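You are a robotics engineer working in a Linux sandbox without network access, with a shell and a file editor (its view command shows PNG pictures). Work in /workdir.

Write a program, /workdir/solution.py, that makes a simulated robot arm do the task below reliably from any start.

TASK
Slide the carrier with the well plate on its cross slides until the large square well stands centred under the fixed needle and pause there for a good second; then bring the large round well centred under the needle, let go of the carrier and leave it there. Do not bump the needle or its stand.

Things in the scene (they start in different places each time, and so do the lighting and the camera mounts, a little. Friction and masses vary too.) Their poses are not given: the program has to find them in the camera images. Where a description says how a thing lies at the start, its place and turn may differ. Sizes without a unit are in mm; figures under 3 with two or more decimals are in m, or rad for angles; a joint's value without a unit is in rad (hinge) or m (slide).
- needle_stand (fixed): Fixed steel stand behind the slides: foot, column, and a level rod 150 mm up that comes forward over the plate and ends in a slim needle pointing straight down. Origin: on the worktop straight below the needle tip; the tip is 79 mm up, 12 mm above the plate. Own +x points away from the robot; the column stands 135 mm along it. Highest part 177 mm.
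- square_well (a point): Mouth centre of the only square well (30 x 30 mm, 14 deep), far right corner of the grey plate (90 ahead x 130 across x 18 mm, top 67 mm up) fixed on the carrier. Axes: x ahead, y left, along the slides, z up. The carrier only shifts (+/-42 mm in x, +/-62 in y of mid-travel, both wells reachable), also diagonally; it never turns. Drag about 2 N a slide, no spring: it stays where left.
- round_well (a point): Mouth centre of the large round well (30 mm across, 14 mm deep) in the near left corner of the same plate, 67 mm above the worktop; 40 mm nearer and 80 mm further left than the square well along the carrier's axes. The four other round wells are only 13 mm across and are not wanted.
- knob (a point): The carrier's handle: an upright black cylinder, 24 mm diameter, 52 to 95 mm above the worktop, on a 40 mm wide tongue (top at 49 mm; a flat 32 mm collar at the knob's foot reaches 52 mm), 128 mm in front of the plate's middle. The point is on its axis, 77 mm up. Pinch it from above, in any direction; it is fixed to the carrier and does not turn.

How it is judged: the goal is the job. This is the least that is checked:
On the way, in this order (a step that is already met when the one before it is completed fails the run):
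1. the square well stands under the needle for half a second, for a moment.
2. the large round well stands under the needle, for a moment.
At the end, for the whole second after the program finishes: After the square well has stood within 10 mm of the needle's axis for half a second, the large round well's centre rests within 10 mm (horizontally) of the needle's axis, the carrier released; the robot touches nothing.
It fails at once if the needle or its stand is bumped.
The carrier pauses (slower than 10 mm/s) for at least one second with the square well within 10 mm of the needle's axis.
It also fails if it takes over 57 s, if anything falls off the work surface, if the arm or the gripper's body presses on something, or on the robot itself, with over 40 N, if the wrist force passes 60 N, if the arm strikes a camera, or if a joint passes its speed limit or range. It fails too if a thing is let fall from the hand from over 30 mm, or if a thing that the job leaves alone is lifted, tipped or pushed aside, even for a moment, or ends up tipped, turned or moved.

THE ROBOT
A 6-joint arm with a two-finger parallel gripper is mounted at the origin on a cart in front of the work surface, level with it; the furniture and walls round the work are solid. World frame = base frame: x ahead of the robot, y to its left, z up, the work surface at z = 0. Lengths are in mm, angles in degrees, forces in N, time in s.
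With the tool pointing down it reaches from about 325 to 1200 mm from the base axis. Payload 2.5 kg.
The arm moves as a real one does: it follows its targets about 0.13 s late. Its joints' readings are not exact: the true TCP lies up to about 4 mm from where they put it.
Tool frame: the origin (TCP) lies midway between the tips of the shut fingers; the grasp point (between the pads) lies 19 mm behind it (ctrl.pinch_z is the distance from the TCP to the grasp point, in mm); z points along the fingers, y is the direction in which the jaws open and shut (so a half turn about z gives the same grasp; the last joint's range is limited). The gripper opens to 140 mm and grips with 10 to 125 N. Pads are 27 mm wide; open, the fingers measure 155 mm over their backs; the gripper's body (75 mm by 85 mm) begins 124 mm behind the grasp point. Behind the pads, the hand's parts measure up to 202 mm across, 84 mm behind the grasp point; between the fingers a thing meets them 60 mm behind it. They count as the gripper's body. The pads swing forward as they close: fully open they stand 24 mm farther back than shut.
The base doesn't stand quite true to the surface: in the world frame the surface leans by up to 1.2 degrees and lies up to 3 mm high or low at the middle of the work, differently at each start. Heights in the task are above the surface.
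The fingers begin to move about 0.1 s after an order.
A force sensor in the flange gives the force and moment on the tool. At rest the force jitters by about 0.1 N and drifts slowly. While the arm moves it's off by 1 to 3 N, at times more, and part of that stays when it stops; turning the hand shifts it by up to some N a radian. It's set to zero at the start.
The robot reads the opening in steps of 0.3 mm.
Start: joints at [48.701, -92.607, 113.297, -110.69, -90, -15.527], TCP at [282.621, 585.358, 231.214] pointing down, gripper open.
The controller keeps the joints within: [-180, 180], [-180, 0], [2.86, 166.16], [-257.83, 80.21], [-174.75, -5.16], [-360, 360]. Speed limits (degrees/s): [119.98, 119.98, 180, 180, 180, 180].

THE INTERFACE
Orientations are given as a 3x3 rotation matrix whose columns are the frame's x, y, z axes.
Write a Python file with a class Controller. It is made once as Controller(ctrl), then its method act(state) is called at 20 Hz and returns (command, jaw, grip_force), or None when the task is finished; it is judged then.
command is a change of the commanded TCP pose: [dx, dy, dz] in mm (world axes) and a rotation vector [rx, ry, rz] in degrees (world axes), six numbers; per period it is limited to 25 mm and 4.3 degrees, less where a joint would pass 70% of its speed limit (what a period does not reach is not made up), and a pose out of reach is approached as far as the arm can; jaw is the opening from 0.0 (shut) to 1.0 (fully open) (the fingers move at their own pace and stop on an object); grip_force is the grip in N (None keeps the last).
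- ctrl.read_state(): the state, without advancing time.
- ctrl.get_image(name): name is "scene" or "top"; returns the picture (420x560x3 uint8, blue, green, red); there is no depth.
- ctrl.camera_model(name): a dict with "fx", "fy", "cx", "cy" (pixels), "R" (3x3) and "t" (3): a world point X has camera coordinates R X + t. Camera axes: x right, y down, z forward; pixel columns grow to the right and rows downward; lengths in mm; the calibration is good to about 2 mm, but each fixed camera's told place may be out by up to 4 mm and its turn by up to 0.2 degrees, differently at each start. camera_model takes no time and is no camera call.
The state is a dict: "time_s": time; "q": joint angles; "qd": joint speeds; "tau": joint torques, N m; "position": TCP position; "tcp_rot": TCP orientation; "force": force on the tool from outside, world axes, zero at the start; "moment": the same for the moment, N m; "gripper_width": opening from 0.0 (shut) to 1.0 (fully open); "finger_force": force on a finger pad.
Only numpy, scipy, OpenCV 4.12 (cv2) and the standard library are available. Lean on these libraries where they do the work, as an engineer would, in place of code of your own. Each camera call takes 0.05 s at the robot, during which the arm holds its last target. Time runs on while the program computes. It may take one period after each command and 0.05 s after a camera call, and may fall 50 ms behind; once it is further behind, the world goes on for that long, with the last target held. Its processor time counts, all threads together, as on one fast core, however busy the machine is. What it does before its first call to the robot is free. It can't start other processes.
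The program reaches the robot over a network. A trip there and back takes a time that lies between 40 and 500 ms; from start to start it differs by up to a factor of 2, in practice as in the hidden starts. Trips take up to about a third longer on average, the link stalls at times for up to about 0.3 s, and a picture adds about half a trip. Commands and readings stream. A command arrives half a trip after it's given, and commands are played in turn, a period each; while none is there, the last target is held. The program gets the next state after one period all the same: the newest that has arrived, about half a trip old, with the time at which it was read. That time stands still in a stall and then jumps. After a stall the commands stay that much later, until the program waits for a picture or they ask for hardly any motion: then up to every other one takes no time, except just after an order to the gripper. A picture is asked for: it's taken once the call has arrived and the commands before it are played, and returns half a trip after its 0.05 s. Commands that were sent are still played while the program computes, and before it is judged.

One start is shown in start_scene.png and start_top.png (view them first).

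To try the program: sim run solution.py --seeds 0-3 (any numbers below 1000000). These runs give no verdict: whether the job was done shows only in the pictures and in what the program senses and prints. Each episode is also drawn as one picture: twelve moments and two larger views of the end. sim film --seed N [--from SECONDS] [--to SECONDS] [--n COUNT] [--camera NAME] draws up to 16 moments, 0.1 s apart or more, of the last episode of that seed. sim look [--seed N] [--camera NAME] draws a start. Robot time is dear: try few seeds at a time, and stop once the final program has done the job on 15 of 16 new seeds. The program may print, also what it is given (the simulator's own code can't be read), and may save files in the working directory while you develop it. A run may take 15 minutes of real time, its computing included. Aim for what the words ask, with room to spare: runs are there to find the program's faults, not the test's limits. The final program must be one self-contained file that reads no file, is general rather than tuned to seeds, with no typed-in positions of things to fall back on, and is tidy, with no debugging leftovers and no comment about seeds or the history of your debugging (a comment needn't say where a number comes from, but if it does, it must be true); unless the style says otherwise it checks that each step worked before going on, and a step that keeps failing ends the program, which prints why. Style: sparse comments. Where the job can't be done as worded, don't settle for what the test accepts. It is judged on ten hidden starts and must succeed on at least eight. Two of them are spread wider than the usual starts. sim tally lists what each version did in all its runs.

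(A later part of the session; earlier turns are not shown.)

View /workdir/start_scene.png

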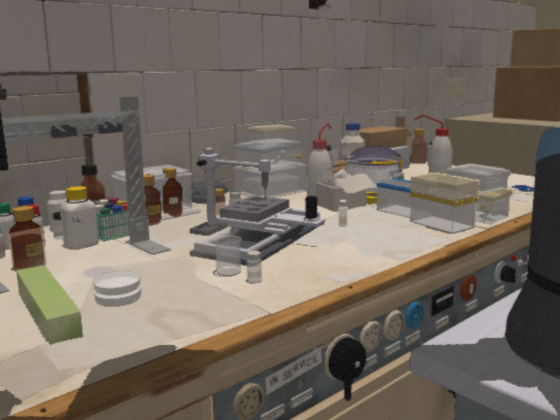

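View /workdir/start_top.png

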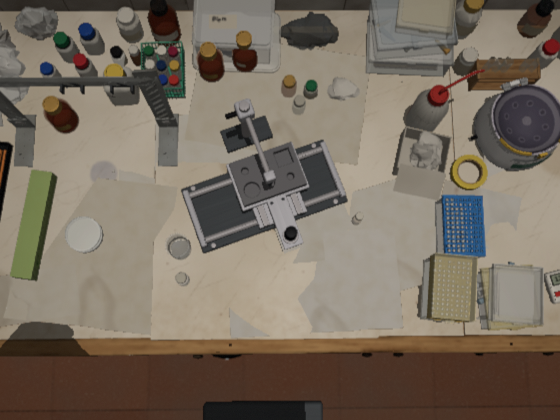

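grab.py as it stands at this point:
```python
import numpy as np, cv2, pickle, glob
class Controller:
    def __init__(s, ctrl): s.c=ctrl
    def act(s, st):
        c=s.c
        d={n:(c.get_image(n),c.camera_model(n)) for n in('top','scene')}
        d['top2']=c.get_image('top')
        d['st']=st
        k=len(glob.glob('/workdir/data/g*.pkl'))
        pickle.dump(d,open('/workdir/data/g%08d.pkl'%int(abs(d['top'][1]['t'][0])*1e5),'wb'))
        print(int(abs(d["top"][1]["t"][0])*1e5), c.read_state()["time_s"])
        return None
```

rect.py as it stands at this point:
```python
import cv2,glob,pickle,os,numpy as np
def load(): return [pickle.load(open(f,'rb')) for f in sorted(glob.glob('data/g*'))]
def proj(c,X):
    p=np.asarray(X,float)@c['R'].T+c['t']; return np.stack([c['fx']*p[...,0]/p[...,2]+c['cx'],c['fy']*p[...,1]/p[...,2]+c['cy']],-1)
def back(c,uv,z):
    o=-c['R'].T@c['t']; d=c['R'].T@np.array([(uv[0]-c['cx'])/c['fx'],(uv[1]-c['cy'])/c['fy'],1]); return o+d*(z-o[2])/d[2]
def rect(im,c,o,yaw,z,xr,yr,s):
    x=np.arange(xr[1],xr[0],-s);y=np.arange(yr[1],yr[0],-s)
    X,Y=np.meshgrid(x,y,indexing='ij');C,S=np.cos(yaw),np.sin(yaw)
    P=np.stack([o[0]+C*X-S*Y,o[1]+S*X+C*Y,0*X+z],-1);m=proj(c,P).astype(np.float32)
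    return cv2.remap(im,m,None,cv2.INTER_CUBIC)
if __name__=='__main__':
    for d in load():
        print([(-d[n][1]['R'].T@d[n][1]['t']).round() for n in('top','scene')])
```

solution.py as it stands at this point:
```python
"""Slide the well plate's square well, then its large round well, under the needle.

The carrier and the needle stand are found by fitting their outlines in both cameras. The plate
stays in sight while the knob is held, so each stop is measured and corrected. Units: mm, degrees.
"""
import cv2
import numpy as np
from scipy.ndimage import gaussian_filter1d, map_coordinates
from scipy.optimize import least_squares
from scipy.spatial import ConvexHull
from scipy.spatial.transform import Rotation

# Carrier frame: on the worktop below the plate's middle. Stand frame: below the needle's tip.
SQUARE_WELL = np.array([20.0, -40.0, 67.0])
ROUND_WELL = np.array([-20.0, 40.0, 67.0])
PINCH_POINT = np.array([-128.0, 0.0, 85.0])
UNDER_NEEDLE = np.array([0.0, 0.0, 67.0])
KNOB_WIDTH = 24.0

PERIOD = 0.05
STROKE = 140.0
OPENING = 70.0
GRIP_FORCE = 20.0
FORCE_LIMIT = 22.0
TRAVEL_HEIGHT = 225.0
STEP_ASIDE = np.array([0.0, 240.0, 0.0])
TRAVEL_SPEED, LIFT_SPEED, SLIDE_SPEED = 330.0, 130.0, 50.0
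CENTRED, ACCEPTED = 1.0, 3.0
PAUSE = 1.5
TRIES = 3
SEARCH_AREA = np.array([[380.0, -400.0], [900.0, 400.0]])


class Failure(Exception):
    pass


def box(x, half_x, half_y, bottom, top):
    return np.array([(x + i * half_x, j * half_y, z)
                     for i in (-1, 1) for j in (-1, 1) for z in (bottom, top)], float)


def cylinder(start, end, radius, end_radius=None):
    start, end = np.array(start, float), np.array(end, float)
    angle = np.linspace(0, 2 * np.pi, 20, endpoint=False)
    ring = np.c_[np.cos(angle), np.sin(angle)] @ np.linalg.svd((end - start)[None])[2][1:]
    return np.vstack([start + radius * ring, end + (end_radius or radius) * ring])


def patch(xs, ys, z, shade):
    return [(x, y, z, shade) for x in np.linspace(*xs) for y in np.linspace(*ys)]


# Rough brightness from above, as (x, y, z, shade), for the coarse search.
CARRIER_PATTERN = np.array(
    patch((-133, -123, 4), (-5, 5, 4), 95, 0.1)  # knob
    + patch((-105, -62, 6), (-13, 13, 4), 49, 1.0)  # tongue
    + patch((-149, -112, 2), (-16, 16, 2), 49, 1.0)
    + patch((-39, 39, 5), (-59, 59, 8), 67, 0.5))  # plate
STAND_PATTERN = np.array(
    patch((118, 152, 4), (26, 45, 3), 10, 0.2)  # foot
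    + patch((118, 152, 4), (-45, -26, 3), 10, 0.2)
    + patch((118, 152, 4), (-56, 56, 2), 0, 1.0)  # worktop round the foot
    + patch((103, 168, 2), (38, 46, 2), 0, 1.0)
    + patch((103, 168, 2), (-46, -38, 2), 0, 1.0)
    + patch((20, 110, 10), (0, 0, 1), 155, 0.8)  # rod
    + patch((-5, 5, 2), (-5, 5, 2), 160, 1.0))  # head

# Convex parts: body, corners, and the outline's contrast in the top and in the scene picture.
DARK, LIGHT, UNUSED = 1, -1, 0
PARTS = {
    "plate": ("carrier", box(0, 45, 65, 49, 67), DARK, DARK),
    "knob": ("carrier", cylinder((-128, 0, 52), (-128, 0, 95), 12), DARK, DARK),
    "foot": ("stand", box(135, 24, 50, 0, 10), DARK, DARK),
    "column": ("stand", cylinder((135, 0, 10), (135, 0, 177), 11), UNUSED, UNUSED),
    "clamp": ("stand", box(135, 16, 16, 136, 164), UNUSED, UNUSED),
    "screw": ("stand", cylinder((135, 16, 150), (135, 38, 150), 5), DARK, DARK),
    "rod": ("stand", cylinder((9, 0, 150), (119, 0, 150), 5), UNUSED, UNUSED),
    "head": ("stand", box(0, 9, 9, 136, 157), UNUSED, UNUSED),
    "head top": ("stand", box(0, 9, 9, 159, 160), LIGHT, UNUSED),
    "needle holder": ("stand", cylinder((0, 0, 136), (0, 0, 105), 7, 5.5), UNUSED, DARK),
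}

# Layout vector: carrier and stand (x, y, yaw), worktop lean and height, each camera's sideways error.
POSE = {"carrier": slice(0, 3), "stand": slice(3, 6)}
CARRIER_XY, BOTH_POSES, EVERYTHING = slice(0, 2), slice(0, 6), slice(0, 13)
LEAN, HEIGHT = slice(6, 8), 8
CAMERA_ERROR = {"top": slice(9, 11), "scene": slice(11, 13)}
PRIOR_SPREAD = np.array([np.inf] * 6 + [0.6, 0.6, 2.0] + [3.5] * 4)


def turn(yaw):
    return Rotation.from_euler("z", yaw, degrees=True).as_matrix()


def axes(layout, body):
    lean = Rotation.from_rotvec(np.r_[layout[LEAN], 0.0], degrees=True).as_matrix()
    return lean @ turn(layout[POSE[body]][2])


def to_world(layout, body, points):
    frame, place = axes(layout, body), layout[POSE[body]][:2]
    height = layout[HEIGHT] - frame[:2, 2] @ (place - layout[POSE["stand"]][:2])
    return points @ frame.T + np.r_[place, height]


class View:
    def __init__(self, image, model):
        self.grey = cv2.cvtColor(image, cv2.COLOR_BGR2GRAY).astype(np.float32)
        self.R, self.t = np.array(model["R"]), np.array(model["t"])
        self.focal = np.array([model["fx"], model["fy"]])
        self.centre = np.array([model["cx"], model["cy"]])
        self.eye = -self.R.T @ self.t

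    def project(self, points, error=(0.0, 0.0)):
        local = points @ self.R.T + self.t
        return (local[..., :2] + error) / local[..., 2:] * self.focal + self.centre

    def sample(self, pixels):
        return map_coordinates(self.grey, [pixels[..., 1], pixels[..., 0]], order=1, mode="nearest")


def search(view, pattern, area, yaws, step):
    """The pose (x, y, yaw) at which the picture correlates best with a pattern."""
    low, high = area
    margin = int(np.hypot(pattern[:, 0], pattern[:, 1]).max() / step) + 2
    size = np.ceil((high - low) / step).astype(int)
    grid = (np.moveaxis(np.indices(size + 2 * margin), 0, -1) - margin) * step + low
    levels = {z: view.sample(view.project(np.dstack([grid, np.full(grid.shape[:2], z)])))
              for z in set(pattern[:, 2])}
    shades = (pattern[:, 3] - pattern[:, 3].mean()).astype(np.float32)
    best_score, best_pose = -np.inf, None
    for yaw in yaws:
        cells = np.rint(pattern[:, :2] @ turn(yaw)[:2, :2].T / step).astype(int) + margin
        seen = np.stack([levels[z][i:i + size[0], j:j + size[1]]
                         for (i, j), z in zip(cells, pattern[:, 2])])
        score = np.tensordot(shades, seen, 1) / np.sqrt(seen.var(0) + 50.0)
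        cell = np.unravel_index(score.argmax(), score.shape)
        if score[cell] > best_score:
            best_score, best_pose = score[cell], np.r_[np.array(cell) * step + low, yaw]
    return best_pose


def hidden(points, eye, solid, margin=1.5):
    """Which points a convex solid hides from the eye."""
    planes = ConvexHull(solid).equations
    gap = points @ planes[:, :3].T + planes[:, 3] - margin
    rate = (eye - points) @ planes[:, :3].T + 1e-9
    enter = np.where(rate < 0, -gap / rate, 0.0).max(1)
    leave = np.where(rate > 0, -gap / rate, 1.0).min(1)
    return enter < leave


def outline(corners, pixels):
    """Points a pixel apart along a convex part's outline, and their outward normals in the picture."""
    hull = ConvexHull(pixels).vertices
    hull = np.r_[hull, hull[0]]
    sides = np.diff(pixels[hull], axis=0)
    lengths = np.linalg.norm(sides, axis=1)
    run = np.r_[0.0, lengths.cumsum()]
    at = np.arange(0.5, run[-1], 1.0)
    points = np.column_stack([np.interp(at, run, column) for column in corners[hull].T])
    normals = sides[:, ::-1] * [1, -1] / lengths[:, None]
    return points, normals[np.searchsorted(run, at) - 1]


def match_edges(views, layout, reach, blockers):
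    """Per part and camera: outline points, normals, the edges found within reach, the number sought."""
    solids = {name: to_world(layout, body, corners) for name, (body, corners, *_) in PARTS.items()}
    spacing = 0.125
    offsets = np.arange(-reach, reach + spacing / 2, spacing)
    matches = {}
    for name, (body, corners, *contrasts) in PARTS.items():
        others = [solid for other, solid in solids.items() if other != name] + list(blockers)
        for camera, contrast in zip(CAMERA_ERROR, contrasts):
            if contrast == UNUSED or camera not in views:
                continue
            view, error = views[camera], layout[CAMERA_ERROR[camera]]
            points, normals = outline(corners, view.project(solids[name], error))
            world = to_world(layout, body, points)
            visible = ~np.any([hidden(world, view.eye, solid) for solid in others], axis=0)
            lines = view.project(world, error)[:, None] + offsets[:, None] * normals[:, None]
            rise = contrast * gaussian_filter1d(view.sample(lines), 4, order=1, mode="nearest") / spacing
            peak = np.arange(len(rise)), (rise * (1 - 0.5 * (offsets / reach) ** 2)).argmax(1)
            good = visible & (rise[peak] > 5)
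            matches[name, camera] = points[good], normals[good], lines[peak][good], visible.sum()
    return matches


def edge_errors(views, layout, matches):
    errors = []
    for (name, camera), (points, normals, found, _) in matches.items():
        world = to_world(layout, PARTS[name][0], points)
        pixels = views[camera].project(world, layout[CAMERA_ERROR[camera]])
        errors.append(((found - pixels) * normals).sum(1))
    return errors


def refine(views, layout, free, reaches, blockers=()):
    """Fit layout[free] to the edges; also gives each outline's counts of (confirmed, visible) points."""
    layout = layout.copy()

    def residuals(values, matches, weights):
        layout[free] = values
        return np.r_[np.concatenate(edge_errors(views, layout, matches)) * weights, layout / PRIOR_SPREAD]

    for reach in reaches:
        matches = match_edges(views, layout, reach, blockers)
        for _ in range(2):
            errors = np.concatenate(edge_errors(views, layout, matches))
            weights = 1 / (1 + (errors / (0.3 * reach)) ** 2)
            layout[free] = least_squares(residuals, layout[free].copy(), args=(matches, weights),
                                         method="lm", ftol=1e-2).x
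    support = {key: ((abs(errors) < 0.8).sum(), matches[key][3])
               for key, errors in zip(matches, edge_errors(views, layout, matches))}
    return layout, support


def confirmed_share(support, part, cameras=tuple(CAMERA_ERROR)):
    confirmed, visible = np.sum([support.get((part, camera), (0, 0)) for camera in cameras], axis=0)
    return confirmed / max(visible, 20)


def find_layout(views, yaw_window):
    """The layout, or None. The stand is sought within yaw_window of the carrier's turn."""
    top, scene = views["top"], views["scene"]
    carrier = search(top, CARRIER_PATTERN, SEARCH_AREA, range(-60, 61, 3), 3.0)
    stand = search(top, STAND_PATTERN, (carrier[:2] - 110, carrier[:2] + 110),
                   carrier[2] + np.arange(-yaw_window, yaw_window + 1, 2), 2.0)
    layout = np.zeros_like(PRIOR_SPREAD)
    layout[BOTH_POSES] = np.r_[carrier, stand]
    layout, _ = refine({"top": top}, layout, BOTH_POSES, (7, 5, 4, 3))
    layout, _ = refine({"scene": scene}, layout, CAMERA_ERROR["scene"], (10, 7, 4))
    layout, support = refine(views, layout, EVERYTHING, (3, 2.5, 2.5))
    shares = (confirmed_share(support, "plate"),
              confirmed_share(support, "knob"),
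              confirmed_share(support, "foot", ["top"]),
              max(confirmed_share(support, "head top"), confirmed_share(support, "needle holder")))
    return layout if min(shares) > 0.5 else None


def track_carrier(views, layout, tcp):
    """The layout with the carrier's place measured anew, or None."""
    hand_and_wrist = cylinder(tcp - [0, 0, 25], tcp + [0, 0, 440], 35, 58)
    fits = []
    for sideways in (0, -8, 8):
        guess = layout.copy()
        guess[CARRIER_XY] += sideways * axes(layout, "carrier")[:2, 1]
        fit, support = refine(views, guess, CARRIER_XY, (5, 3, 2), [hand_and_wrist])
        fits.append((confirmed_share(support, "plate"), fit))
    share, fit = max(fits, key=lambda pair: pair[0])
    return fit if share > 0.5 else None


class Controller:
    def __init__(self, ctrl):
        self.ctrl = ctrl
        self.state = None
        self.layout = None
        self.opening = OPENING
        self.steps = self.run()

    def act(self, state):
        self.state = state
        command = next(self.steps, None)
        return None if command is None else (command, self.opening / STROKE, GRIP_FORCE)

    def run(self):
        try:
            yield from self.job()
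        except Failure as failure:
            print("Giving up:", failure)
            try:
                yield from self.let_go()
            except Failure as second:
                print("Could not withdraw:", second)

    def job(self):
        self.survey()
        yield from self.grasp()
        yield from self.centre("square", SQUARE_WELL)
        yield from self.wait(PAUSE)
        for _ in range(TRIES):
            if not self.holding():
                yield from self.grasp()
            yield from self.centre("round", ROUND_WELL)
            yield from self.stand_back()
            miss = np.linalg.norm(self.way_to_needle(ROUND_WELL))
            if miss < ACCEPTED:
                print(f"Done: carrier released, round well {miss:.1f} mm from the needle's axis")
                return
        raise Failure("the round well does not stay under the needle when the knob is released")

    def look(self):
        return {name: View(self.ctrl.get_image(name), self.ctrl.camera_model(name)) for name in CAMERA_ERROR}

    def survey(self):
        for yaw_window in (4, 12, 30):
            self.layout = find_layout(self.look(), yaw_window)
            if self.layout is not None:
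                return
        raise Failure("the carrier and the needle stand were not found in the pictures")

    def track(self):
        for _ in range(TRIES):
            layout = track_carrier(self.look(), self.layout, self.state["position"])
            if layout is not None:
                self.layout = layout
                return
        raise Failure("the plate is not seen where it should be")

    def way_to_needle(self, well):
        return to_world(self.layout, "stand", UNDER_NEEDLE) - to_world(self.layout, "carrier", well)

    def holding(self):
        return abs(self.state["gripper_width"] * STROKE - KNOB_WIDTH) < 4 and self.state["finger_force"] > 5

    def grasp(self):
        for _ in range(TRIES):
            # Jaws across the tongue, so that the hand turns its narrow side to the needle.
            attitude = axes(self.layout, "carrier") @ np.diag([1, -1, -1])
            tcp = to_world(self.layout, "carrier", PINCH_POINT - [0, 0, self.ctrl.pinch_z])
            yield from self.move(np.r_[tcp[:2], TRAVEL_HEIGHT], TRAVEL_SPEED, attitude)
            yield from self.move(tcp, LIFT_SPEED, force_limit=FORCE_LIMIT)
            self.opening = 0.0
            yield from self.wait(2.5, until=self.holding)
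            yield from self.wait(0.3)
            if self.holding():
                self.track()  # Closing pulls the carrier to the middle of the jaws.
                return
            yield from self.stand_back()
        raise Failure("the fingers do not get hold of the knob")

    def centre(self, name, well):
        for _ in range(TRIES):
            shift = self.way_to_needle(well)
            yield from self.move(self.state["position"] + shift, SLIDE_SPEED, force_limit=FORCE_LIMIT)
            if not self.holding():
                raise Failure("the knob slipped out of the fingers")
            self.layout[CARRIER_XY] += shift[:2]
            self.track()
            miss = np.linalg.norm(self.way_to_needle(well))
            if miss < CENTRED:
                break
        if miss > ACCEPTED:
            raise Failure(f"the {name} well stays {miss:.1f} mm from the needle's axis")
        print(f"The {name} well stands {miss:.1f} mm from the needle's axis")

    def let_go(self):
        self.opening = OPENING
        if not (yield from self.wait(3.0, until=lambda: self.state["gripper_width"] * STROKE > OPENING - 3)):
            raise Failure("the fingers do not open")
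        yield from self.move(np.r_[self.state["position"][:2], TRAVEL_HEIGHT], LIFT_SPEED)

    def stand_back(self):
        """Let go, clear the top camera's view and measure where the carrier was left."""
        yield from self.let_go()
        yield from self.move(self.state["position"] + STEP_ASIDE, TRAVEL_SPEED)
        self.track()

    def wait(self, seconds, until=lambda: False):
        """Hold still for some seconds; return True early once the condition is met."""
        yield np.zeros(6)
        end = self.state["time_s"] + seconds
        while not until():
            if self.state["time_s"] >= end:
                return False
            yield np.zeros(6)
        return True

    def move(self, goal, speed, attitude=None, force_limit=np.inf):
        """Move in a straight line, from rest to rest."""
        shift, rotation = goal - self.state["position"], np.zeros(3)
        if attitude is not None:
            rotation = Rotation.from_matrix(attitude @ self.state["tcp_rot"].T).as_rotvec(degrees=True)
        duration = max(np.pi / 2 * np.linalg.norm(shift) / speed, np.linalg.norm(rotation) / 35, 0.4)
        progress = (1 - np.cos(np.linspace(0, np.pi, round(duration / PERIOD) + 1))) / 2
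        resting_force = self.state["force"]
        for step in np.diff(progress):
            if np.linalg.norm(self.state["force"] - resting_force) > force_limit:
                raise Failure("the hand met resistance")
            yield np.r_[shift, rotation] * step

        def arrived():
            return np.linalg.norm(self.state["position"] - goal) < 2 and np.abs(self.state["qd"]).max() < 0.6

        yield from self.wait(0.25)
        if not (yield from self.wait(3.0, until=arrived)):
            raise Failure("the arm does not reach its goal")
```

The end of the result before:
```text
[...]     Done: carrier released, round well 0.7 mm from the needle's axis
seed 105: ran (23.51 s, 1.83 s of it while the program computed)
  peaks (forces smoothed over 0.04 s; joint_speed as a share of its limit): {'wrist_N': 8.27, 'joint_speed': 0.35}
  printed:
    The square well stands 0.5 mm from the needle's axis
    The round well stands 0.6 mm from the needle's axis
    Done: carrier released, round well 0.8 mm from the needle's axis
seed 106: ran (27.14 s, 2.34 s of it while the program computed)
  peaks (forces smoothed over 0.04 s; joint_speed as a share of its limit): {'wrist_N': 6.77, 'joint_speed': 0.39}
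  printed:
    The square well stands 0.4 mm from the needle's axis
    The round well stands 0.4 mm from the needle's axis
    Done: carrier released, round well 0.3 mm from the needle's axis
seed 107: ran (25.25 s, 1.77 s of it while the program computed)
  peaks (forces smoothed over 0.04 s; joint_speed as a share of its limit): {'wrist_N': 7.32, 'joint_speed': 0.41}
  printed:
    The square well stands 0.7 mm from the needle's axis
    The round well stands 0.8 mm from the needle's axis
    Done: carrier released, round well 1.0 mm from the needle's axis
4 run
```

```bash
cd /workdir; sim run solution.py --seeds 108-111 | grep -v drawn | tee out.txt; if [ $(grep -c Done out.txt) = 4 ]; then sim run solution.py --seeds 112-115 | grep -v drawn; fi; sim tally
python3 - <<'E'
import cv2,glob,numpy as np
T=[]
for s in range(100,116):
    f=glob.glob('/workdir/pics/film_*_%d.png'%s)
    if not f: T.append(np.zeros_like(T[0]));continue
    im=cv2.imread(f[0]);a=im[775:965,215:405];b=im[815:955,600+225:600+365]
    t=np.hstack([cv2.resize(a,(245,245),interpolation=cv2.INTER_CUBIC),cv2.resize(b,(245,245),interpolation=cv2.INTER_CUBIC)]);cv2.putText(t,str(s),(3,16),0,.6,(0,0,255),2);T.append(t)
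cv2.imwrite('/workdir/v.png',np.vstack([np.hstack(T[i:i+4]) for i in range(0,16,4)]))
E
```

View /workdir/v.png

```text
seed 108: ran (26.23 s, 2.24 s of it while the program computed)
  peaks (forces smoothed over 0.04 s; joint_speed as a share of its limit): {'wrist_N': 6.6, 'joint_speed': 0.41}
  printed:
    The square well stands 0.4 mm from the needle's axis
    The round well stands 0.1 mm from the needle's axis
    Done: carrier released, round well 0.0 mm from the needle's axis
seed 109: ran (23.65 s, 1.81 s of it while the program computed)
  peaks (forces smoothed over 0.04 s; joint_speed as a share of its limit): {'wrist_N': 5.72, 'joint_speed': 0.34}
  printed:
    The square well stands 0.2 mm from the needle's axis
    The round well stands 0.8 mm from the needle's axis
    Done: carrier released, round well 0.5 mm from the needle's axis
seed 110: ran (25.57 s, 1.82 s of it while the program computed)
  peaks (forces smoothed over 0.04 s; joint_speed as a share of its limit): {'wrist_N': 8.24, 'joint_speed': 0.38}
  printed:
    The square well stands 0.1 mm from the needle's axis
    The round well stands 0.4 mm from the needle's axis
    Done: carrier released, round well 0.2 mm from the needle's axis
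seed 111: ran (5.88 s, 1.87 s of it while the program computed)
  peaks (forces smoothed over 0.04 s; joint_speed as a share of its limit): {'wrist_N': 0.2, 'joint_speed': 0.01}
  printed:
    Giving up: the carrier and the needle stand were not found in the pictures
4 run
version 1, grab.py: 2 runs, on seeds 0-1; peak wrist force 0 N, highest fall 0 mm, largest shift of a thing to be left alone 0 mm
version 2, grab.py: 6 runs, on seeds 2-7; peak wrist force 0 N, highest fall 0 mm, largest shift of a thing to be left alone 0 mm
version 3, dev.py: 2 runs, on seeds 0-1; peak wrist force 9 N, highest fall 0 mm, largest shift of a thing to be left alone 0 mm
version 4, dev.py: 3 runs, on seeds 3-5; peak wrist force 8 N, highest fall 0 mm, largest shift of a thing to be left alone 0 mm
version 5, solution.py as it stands: 12 runs, on seeds 100-111; peak wrist force 8 N, highest fall 0 mm, largest shift of a thing to be left alone 0 mm
```

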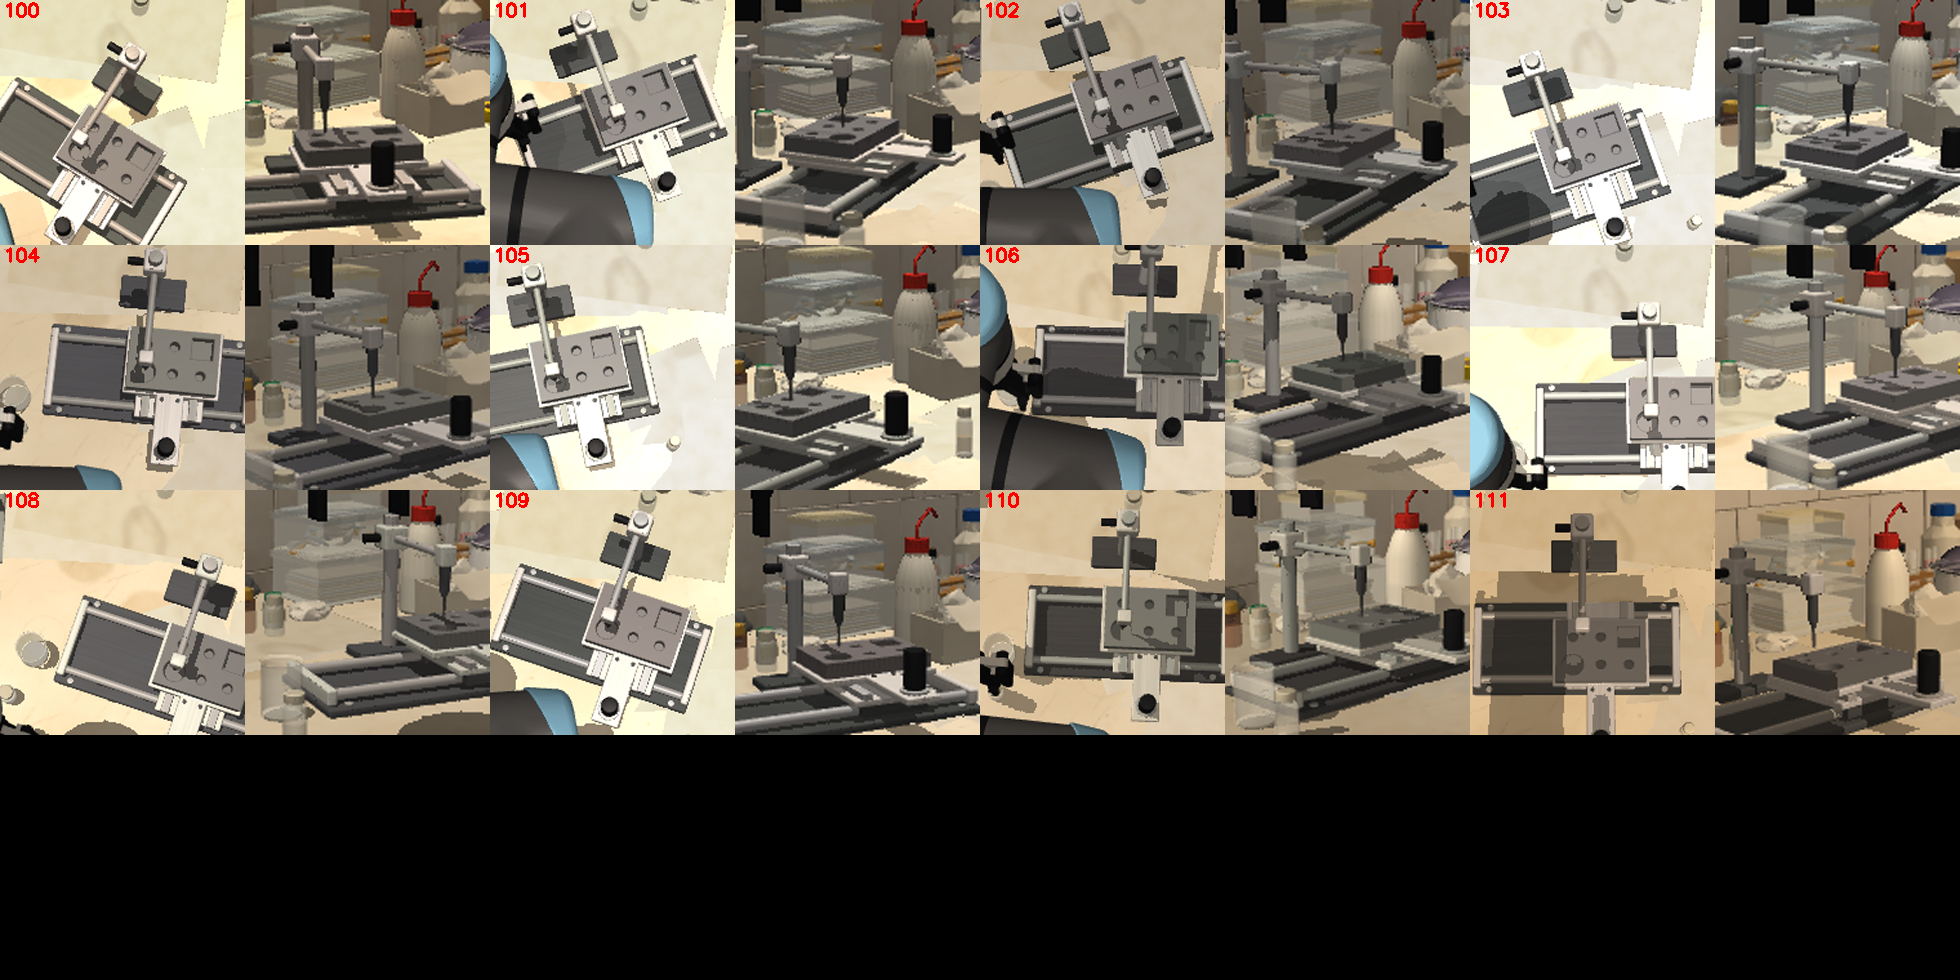

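```bash
cd /workdir; sim run grab.py --seeds 111 | grep -v peaks; mv data/g0*.pkl data/g_8.pkl; cat > t7.py <<'E'
from solution import *
from rect import load
np.set_printoptions(precision=1,suppress=True,linewidth=200)
d=load()[8];V={k:View(*d[k]) for k in CAMERA_ERROR};top=V['top']
c=search(top, CARRIER_PATTERN, SEARCH_AREA, range(-60, 61, 3), 3.0)
n=search(top, STAND_PATTERN, (c[:2] - 110, c[:2] + 110),c[2] + np.arange(-4,5,2), 2.0);print(c,n)
L=np.r_[c,n,np.zeros(7)]
L,S=refine({"top": top}, L, BOTH_POSES, (7, 5, 4, 3));print(L)
L,S=refine({"scene": V['scene']}, L, CAMERA_ERROR["scene"], (10, 7, 4))
L,S=refine(V,L,EVERYTHING,(3,2.5,2.5));print(L,{k:tuple(map(int,v)) for k,v in S.items()})
cv2.imwrite('v.png',np.hstack([cv2.resize(d['top'][0][60:330,160:400],None,fx=3.5,fy=3.5,interpolation=cv2.INTER_CUBIC),cv2.resize(d['scene'][0][60:330,160:400],None,fx=3.5,fy=3.5,interpolation=cv2.INTER_CUBIC)]))
E
python3 t7.py
```

View /workdir/v.png

```text
seed 111: ran (2.2 s)
  printed:
    1359433 0.825
1 run
[539.  50.  36.] [441.  22.  32.]
[540.7  46.7  35.7 444.9  18.2  34.6   0.    0.    0.    0.    0.    0.    0. ]
[541.7  44.1  35.6 448.2  16.3  35.7  -0.7  -0.2   0.1  -1.2   0.7   0.4  -0.6] {('plate', 'top'): (24, 206), ('plate', 'scene'): (26, 149), ('knob', 'top'): (44, 44), ('knob', 'scene'): (60, 75), ('foot', 'top'): (18, 54), ('foot', 'scene'): (9, 92), ('screw', 'top'): (3, 29), ('screw', 'scene'): (0, 17), ('head top', 'top'): (3, 42), ('needle holder', 'scene'): (13, 37)}
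```

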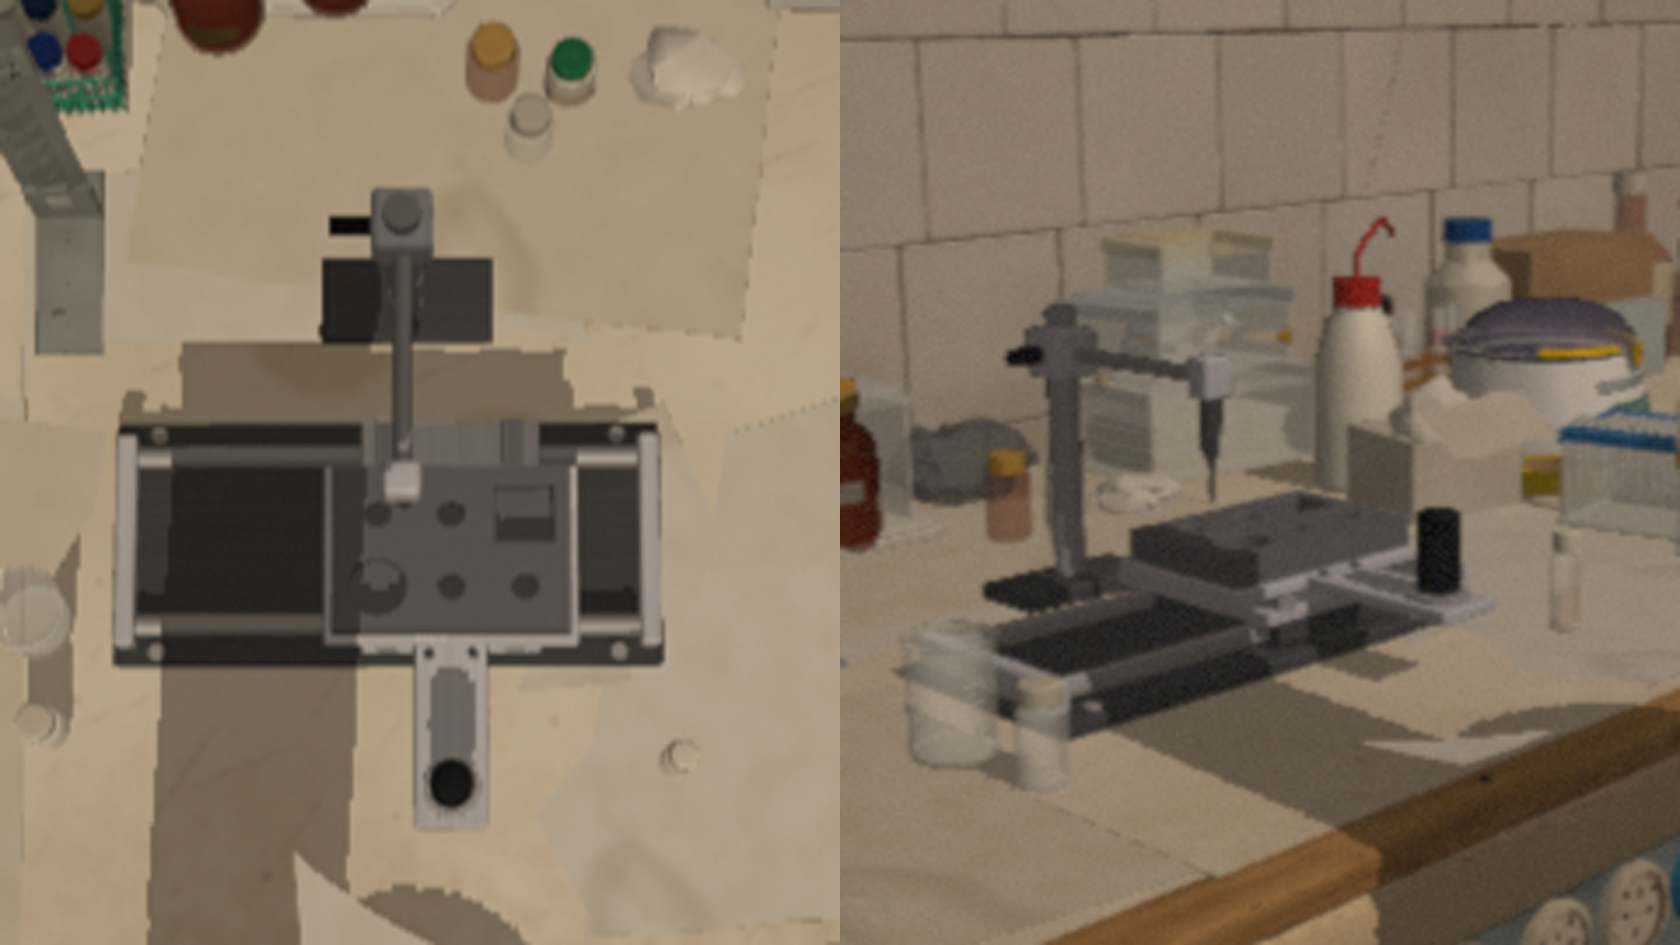

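```bash
cd /workdir; cp solution.py old5.py; python3 - <<'E'
s=open('solution.py').read()
def between(a,b,new):
    global s
    i=s.index(a);j=s.index(b,i);s=s[:i]+new+s[j:]
def rep(a,b):
    global s
    assert s.count(a)==1,a
    s=s.replace(a,b)
between('def patch(','# Convex parts','''def rectangle_edges(x, y, half_x, half_y, z, count, dark=True):
    flip = 0 if dark else 180
    return [(x + i * half_x, y + j * half_y, z, heading + flip)
            for along in np.linspace(-0.8, 0.8, count)
            for i, j, heading in ((1, along, 0), (along, 1, 90), (-1, along, 180), (along, -1, 270))]


def disc_edges(x, radius, z):
    return [(x + radius * np.cos(np.radians(heading)), radius * np.sin(np.radians(heading)), z, heading)
            for heading in range(0, 360, 15)]


# Edges seen from above, for the coarse search: x, y, z and the heading from dark to light.
CARRIER_PATTERN = np.array(rectangle_edges(0, 0, 46, 65, 60, 10) + disc_edges(-128, 12, 77))  # plate, knob
STAND_PATTERN = np.array(
    rectangle_edges(135, 0, 25, 50, 5, 8)  # foot
    + rectangle_edges(135, 27, 5, 11, 150, 3)  # screw
    + rectangle_edges(0, 0, 9, 9, 160, 4, dark=False))  # head

''')
between('def search(','def hidden(','''def search(view, pattern, area, yaws, step=2.0):
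    """The pose (x, y, yaw) at which the picture's edge directions agree best with a pattern."""
    low, high = area
    margin = int(np.hypot(pattern[:, 0], pattern[:, 1]).max() / step) + 2
    size = np.ceil((high - low) / step).astype(int)
    grid = (np.moveaxis(np.indices(size + 2 * margin), 0, -1) - margin) * step + low

    @cache
    def directions(z):
        level = view.sample(view.project(np.dstack([grid, np.full(grid.shape[:2], z)])))
        gradient = np.array(np.gradient(level))
        return gradient / (np.hypot(*gradient) + 3)

    @cache
    def agreement(z, heading):
        along = np.tensordot(turn(heading)[:2, 0].astype(np.float32), directions(z), 1)
        return cv2.blur(cv2.dilate(along.clip(0) ** 2, None), (3, 3))

    best_score, best_pose = -np.inf, None
    for yaw in yaws:
        cells = np.rint(pattern[:, :2] @ turn(yaw)[:2, :2].T / step).astype(int) + margin
        headings = np.rint((pattern[:, 3] + yaw) / 15) * 15 % 360
        score = sum(agreement(z, heading)[i:i + size[0], j:j + size[1]]
                    for (i, j), z, heading in zip(cells, pattern[:, 2], headings))
        cell = np.unravel_index(score.argmax(), score.shape)
        if score[cell] > best_score:
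            best_score, best_pose = score[cell], np.r_[np.array(cell) * step + low, yaw]
    return best_pose


''')
rep('import cv2\n','from functools import cache\n\nimport cv2\n')
rep('range(-60, 61, 3), 3.0)','range(-60, 61, 2))')
rep('yaw_window + 1, 2), 2.0)','yaw_window + 1))')
rep('BOTH_POSES, (7, 5, 4, 3))','BOTH_POSES, (4, 3))')
rep('rise[peak] > 5','rise[peak] > 4')
open('solution.py','w').write(s)
E
mkdir -p looks; for s in $(seq 2000 2079); do f=$(sim look --seed $s --camera top | awk '{print $2}'); cp $f looks/$s.png; done; ls looks | wc -l
cat > t8.py <<'E'
from solution import *
import old5,glob,time
from rect import load
np.set_printoptions(precision=1,suppress=True,linewidth=200)
D=load()
for d in D:
    t=time.process_time();V={k:View(*d[k]) for k in CAMERA_ERROR};L=find_layout(V,4);t=time.process_time()-t
    _,S=refine(V,L,EVERYTHING,(2.5,))
    print(L,'%.2f'%t,['%.2f'%confirmed_share(S,p) for p in('plate','knob','head top','needle holder')],'%.2f'%confirmed_share(S,'foot',['top']))
R=[]
for f in sorted(glob.glob('looks/*.png')):
    im=cv2.imread(f);top=View(im,D[1]['top'][1])
    c=search(top,CARRIER_PATTERN,SEARCH_AREA,range(-60,61,2));n=search(top,STAND_PATTERN,(c[:2]-110,c[:2]+110),c[2]+np.arange(-4,5))
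    L,S=refine({'top':top},np.r_[c,n,np.zeros(7)],BOTH_POSES,(4,3));L,S=refine({'top':top},L,EVERYTHING,(3,2.5))
    sh=[confirmed_share(S,p) for p in('plate','knob','foot','head top')]
    co=old5.search(top,old5.CARRIER_PATTERN,SEARCH_AREA,range(-60,61,3),3.)
    R.append((min(sh[:3]),f,sh,L,abs(co[2]-c[2])>8,im,top,abs(L[:6]-np.r_[c,n]).max()))
R.sort(key=lambda r:r[0]);T=[]
for r in R[:12]:
    print(r[1],np.array(r[2])*100,r[3][:6],r[4]);c=r[6].project(to_world(r[3],'stand',UNDER_NEEDLE))
    t=cv2.resize(cv2.getRectSubPix(r[5],(221,221),tuple(c)),None,fx=2,fy=2)
    for p in('plate','knob','foot','head top'):
        q=(r[6].project(to_world(r[3],*PARTS[p][:2]),r[3][9:11])-c)*2+221;cv2.polylines(t,[cv2.convexHull(q.astype(np.int32))],True,(0,0,255))
    T.append(t)
cv2.imwrite('v.png',np.vstack([np.hstack(T[i:i+4]) for i in(0,4,8)]))
A=np.array([r[3][:6] for r in R]);print('old search differs',[r[1] for r in R if r[4]],'\nrange',A.min(0),A.max(0),'\nyaw diff',abs(A[:,2]-A[:,5]).max(),'offset',abs(A[:,:2]-A[:,3:5]).max(0),'min head',min(r[2][3] for r in R),'coarse err',max(r[7] for r in R))
E
OMP_NUM_THREADS=1 OPENBLAS_NUM_THREADS=1 python3 t8.py
```

View /workdir/v.png

```text
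80
[561.  -47.5  -7.7 543.  -14.   -8.1   0.7   0.1   0.7  -4.8  -0.7   3.4   1.5] 0.56 ['0.87', '0.92', '0.98', '0.91'] 1.00
[ 579.6 -102.6    9.5  595.5  -85.     9.1    0.4    0.8   -1.6   -4.9    5.2    0.2    3. ] 0.57 ['0.83', '0.90', '0.97', '1.00'] 1.00
[ 591.6 -101.5   -7.1  585.4  -59.2   -7.6    1.1   -0.3   -2.4   -2.     0.9    1.2    5.1] 0.55 ['0.88', '0.91', '0.92', '0.91'] 0.95
[624.8 -45.6  21.7 629.8 -38.4  21.3   0.4  -1.1  -2.1  -1.    4.6  -1.4  -2.1] 0.59 ['0.89', '0.90', '0.82', '0.91'] 0.98
[573.4 -34.6  -5.1 568.3 -37.8  -5.5   0.1   0.7  -0.2  -1.3   4.4  -1.6  -3.5] 0.57 ['0.90', '0.91', '0.95', '0.94'] 1.00
[633.  -67.7 -21.3 604.6  -9.3 -21.6   1.2   0.1  -2.2  -0.4   5.   -2.1  -1.6] 0.54 ['0.81', '0.90', '0.92', '0.91'] 1.00
[578.1 -51.6  -9.9 612.2 -42.7 -10.    0.3   0.5   0.3  -2.5   4.5  -1.5  -2.1] 0.56 ['0.86', '0.94', '0.97', '0.94'] 1.00
[615.6   9.2 -19.6 612.8  25.7 -19.4   1.   -0.6  -0.4  -3.3   1.1   1.6   1.5] 0.59 ['0.89', '0.91', '0.93', '0.82'] 1.00
[567.3 -33.8  -1.5 588.1  -9.   -1.8  -0.2  -0.2  -0.6  -2.1   2.2   0.6  -2.6] 0.56 ['0.91', '0.79', '0.80', '0.88'] 1.00
looks/2075.png [58.  20.5 73.6 17.1] [567.4 -37.5  20.9 528.3 -17.   19.5] False
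looks/2072.png [68.  25.6 82.8 36.6] [544.2  65.1   9.8 553.7  80.3   8.9] False
looks/2002.png [69.3 27.3 80.  26.8] [549.4  15.2  -6.8 550.9   2.8  -7.1] False
looks/2003.png [70.7 29.5 50.  22. ] [ 515.1 -126.3  -19.7  517.8  -91.7  -23.3] False
looks/2029.png [54.  30.4 73.7 30. ] [ 587.  -132.6   12.   576.1 -122.    11.8] False
looks/2054.png [70.2 30.4 63.  29.3] [ 498.4 -127.3   10.6  481.2  -70.8    6.5] False
looks/2012.png [83.9 31.  81.  53.7] [518.8 -80.7 -18.5 525.2 -26.2 -19.6] False
looks/2049.png [54.2 32.6 77.7 31.7] [529.3 -39.6   6.3 541.7 -30.7   6.2] False
looks/2009.png [77.9 33.3 98.3 24.4] [504.7  85.7  -2.6 513.8  84.9  -2.4] False
looks/2046.png [55.6 34.1 55.  24.4] [560.6 -19.1  23.6 569.9  -3.5  23.5] False
looks/2004.png [54.2 34.8 80.5 29.3] [ 555.5 -124.4   17.3  541.8 -103.4   16.9] False
looks/2037.png [69.9 34.9 87.6 36.6] [517.6 -38.7   0.4 529.8 -28.2  -2. ] False
old search differs ['looks/2064.png', 'looks/2066.png', 'looks/2062.png'] 
range [ 498.4 -172.4  -29.3  481.2 -124.1  -29.9] [663.   89.1  35.8 656.3 130.1  35.9] 
yaw diff 4.1512065711188955 offset [47.9 57.2] min head 0.12195121951219512 coarse err 6.4097323103818695
```

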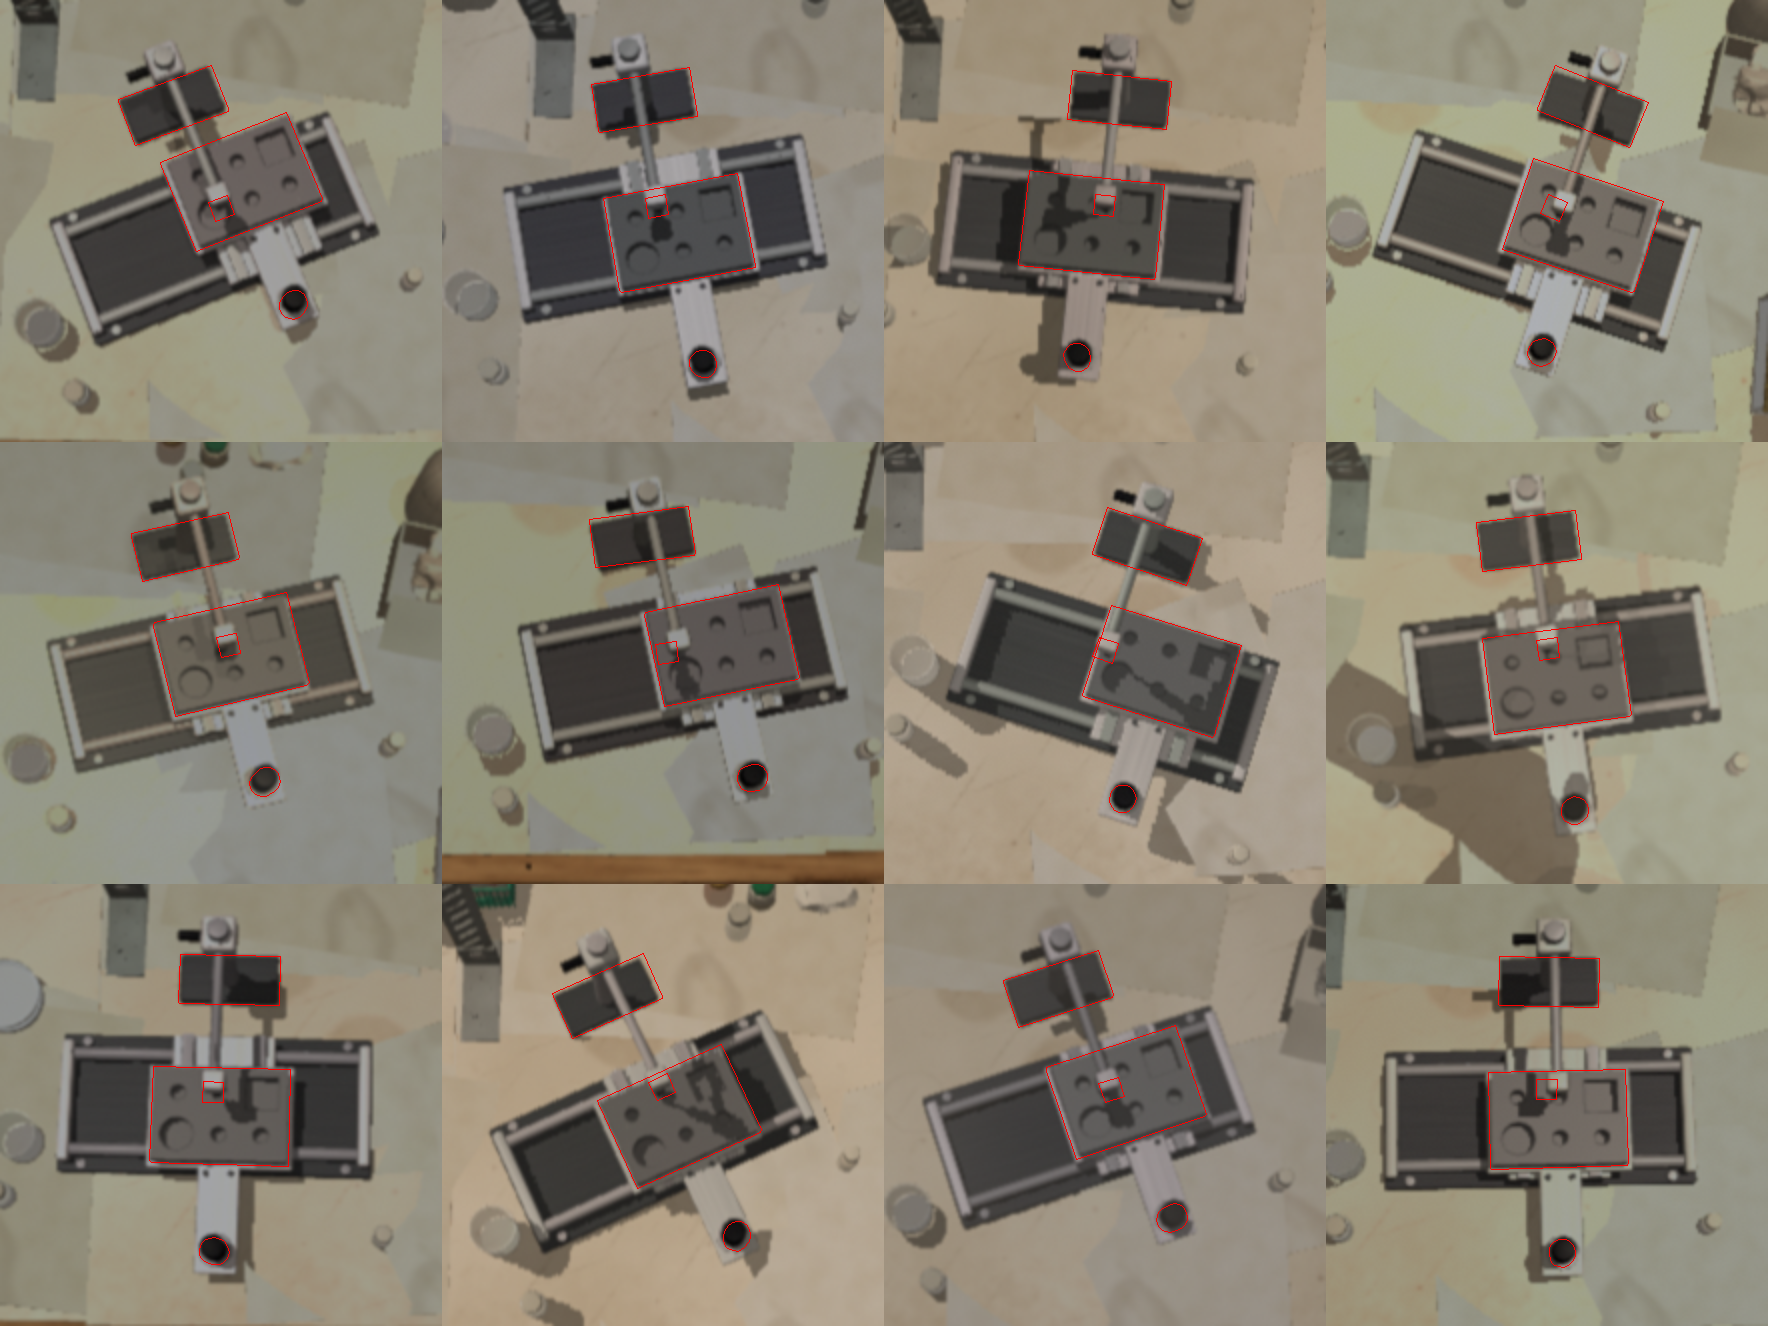

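```bash
cd /workdir; cat > t9.py <<'E'
from solution import *
import glob
from rect import load
from multiprocessing import Pool
np.set_printoptions(precision=1,suppress=True,linewidth=200)
D=load()
def one(f):
    im=cv2.imread(f);o=[]
    for dz in range(-75,46,15):
        m=dict(D[1]['top'][1]);m['t']=m['t']+[0,0,dz];top=View(im,m)
        c=search(top,CARRIER_PATTERN,SEARCH_AREA,range(-60,61,2));n=search(top,STAND_PATTERN,(c[:2]-110,c[:2]+110),c[2]+np.arange(-4,5))
        L,S=refine({'top':top},np.r_[c,n,np.zeros(7)],BOTH_POSES,(4,3));L,S=refine({'top':top},L,EVERYTHING,(3,2.5))
        sh=[confirmed_share(S,p) for p in('plate','knob','foot','head top')];o.append((min(sh),f,sh,L,dz,im,top))
    return max(o,key=lambda r:sum(r[2]))
R=sorted(Pool(4).map(one,sorted(glob.glob('looks/*.png'))),key=lambda r:r[0]);T=[]
for r in R[:5]+[r for r in R if r[1][6:10] in('2062','2064','2066')]:
    print(r[1],np.array(r[2])*100,r[3][:6],r[4]);c=r[6].project(to_world(r[3],'stand',UNDER_NEEDLE))
    t=cv2.resize(cv2.getRectSubPix(r[5],(221,221),tuple(c)),None,fx=2,fy=2)
    for p in('plate','knob','foot','head top'):
        q=(r[6].project(to_world(r[3],*PARTS[p][:2]),r[3][9:11])-c)*2+221;cv2.polylines(t,[cv2.convexHull(q.astype(np.int32))],True,(0,0,255))
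    T.append(t)
cv2.imwrite('v.png',np.vstack([np.hstack(T[i:i+4]) for i in(0,4)]))
A=np.array([r[3][:6] for r in R]);print(np.min([r[2] for r in R],0)*100,abs(A[:,2]-A[:,5]).max(),np.unique([r[4] for r in R],return_counts=True))
for j in (0,1,2): print(j,R[A[:,j].argmin()][1],A[:,j].min(),R[A[:,j].argmax()][1],A[:,j].max())
E
OMP_NUM_THREADS=1 OPENBLAS_NUM_THREADS=1 python3 t9.py
```

View /workdir/v.png

```text
looks/2026.png [ 93.2 100.  100.   30. ] [497.6 -86.    4.1 497.2 -66.6   4.1] 30
looks/2070.png [100.   84.4 100.   30.8] [639.9 -73.8  19.4 622.1 -48.6  19. ] 45
looks/2031.png [89.4 90.9 35.  69.2] [560.1 -95.6   7.2 569.3 -57.7   7.3] 45
looks/2016.png [ 89.9  91.1 100.   35.9] [613.2 -67.9  13.4 614.4 -24.8  13.1] 45
looks/2049.png [72.3 90.5 35.9 92.3] [525.5 -39.    6.6 552.5 -29.2   6.6] 45
looks/2062.png [ 53.8 100.  100.   97.6] [ 555.5 -117.8   20.1  548.   -77.    19.7] 0
looks/2064.png [ 56.  100.   95.7 100. ] [527.2 -82.3   3.3 538.2 -63.5   3.6] 45
looks/2066.png [ 61.6 100.  100.   97.4] [573.5  12.6 -26.1 583.2  27.7 -27.1] 30
[53.8 68.2 35.  30. ] 2.498673906739075 (array([ 0, 15, 30, 45]), array([ 8, 15, 29, 28]))
0 looks/2054.png 495.6988536510734 looks/2044.png 661.3010558690353
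1 looks/2067.png -174.6091973281417 looks/2048.png 92.64965331645395
2 looks/2021.png -29.279875175801422 looks/2005.png 35.76040052045678
```

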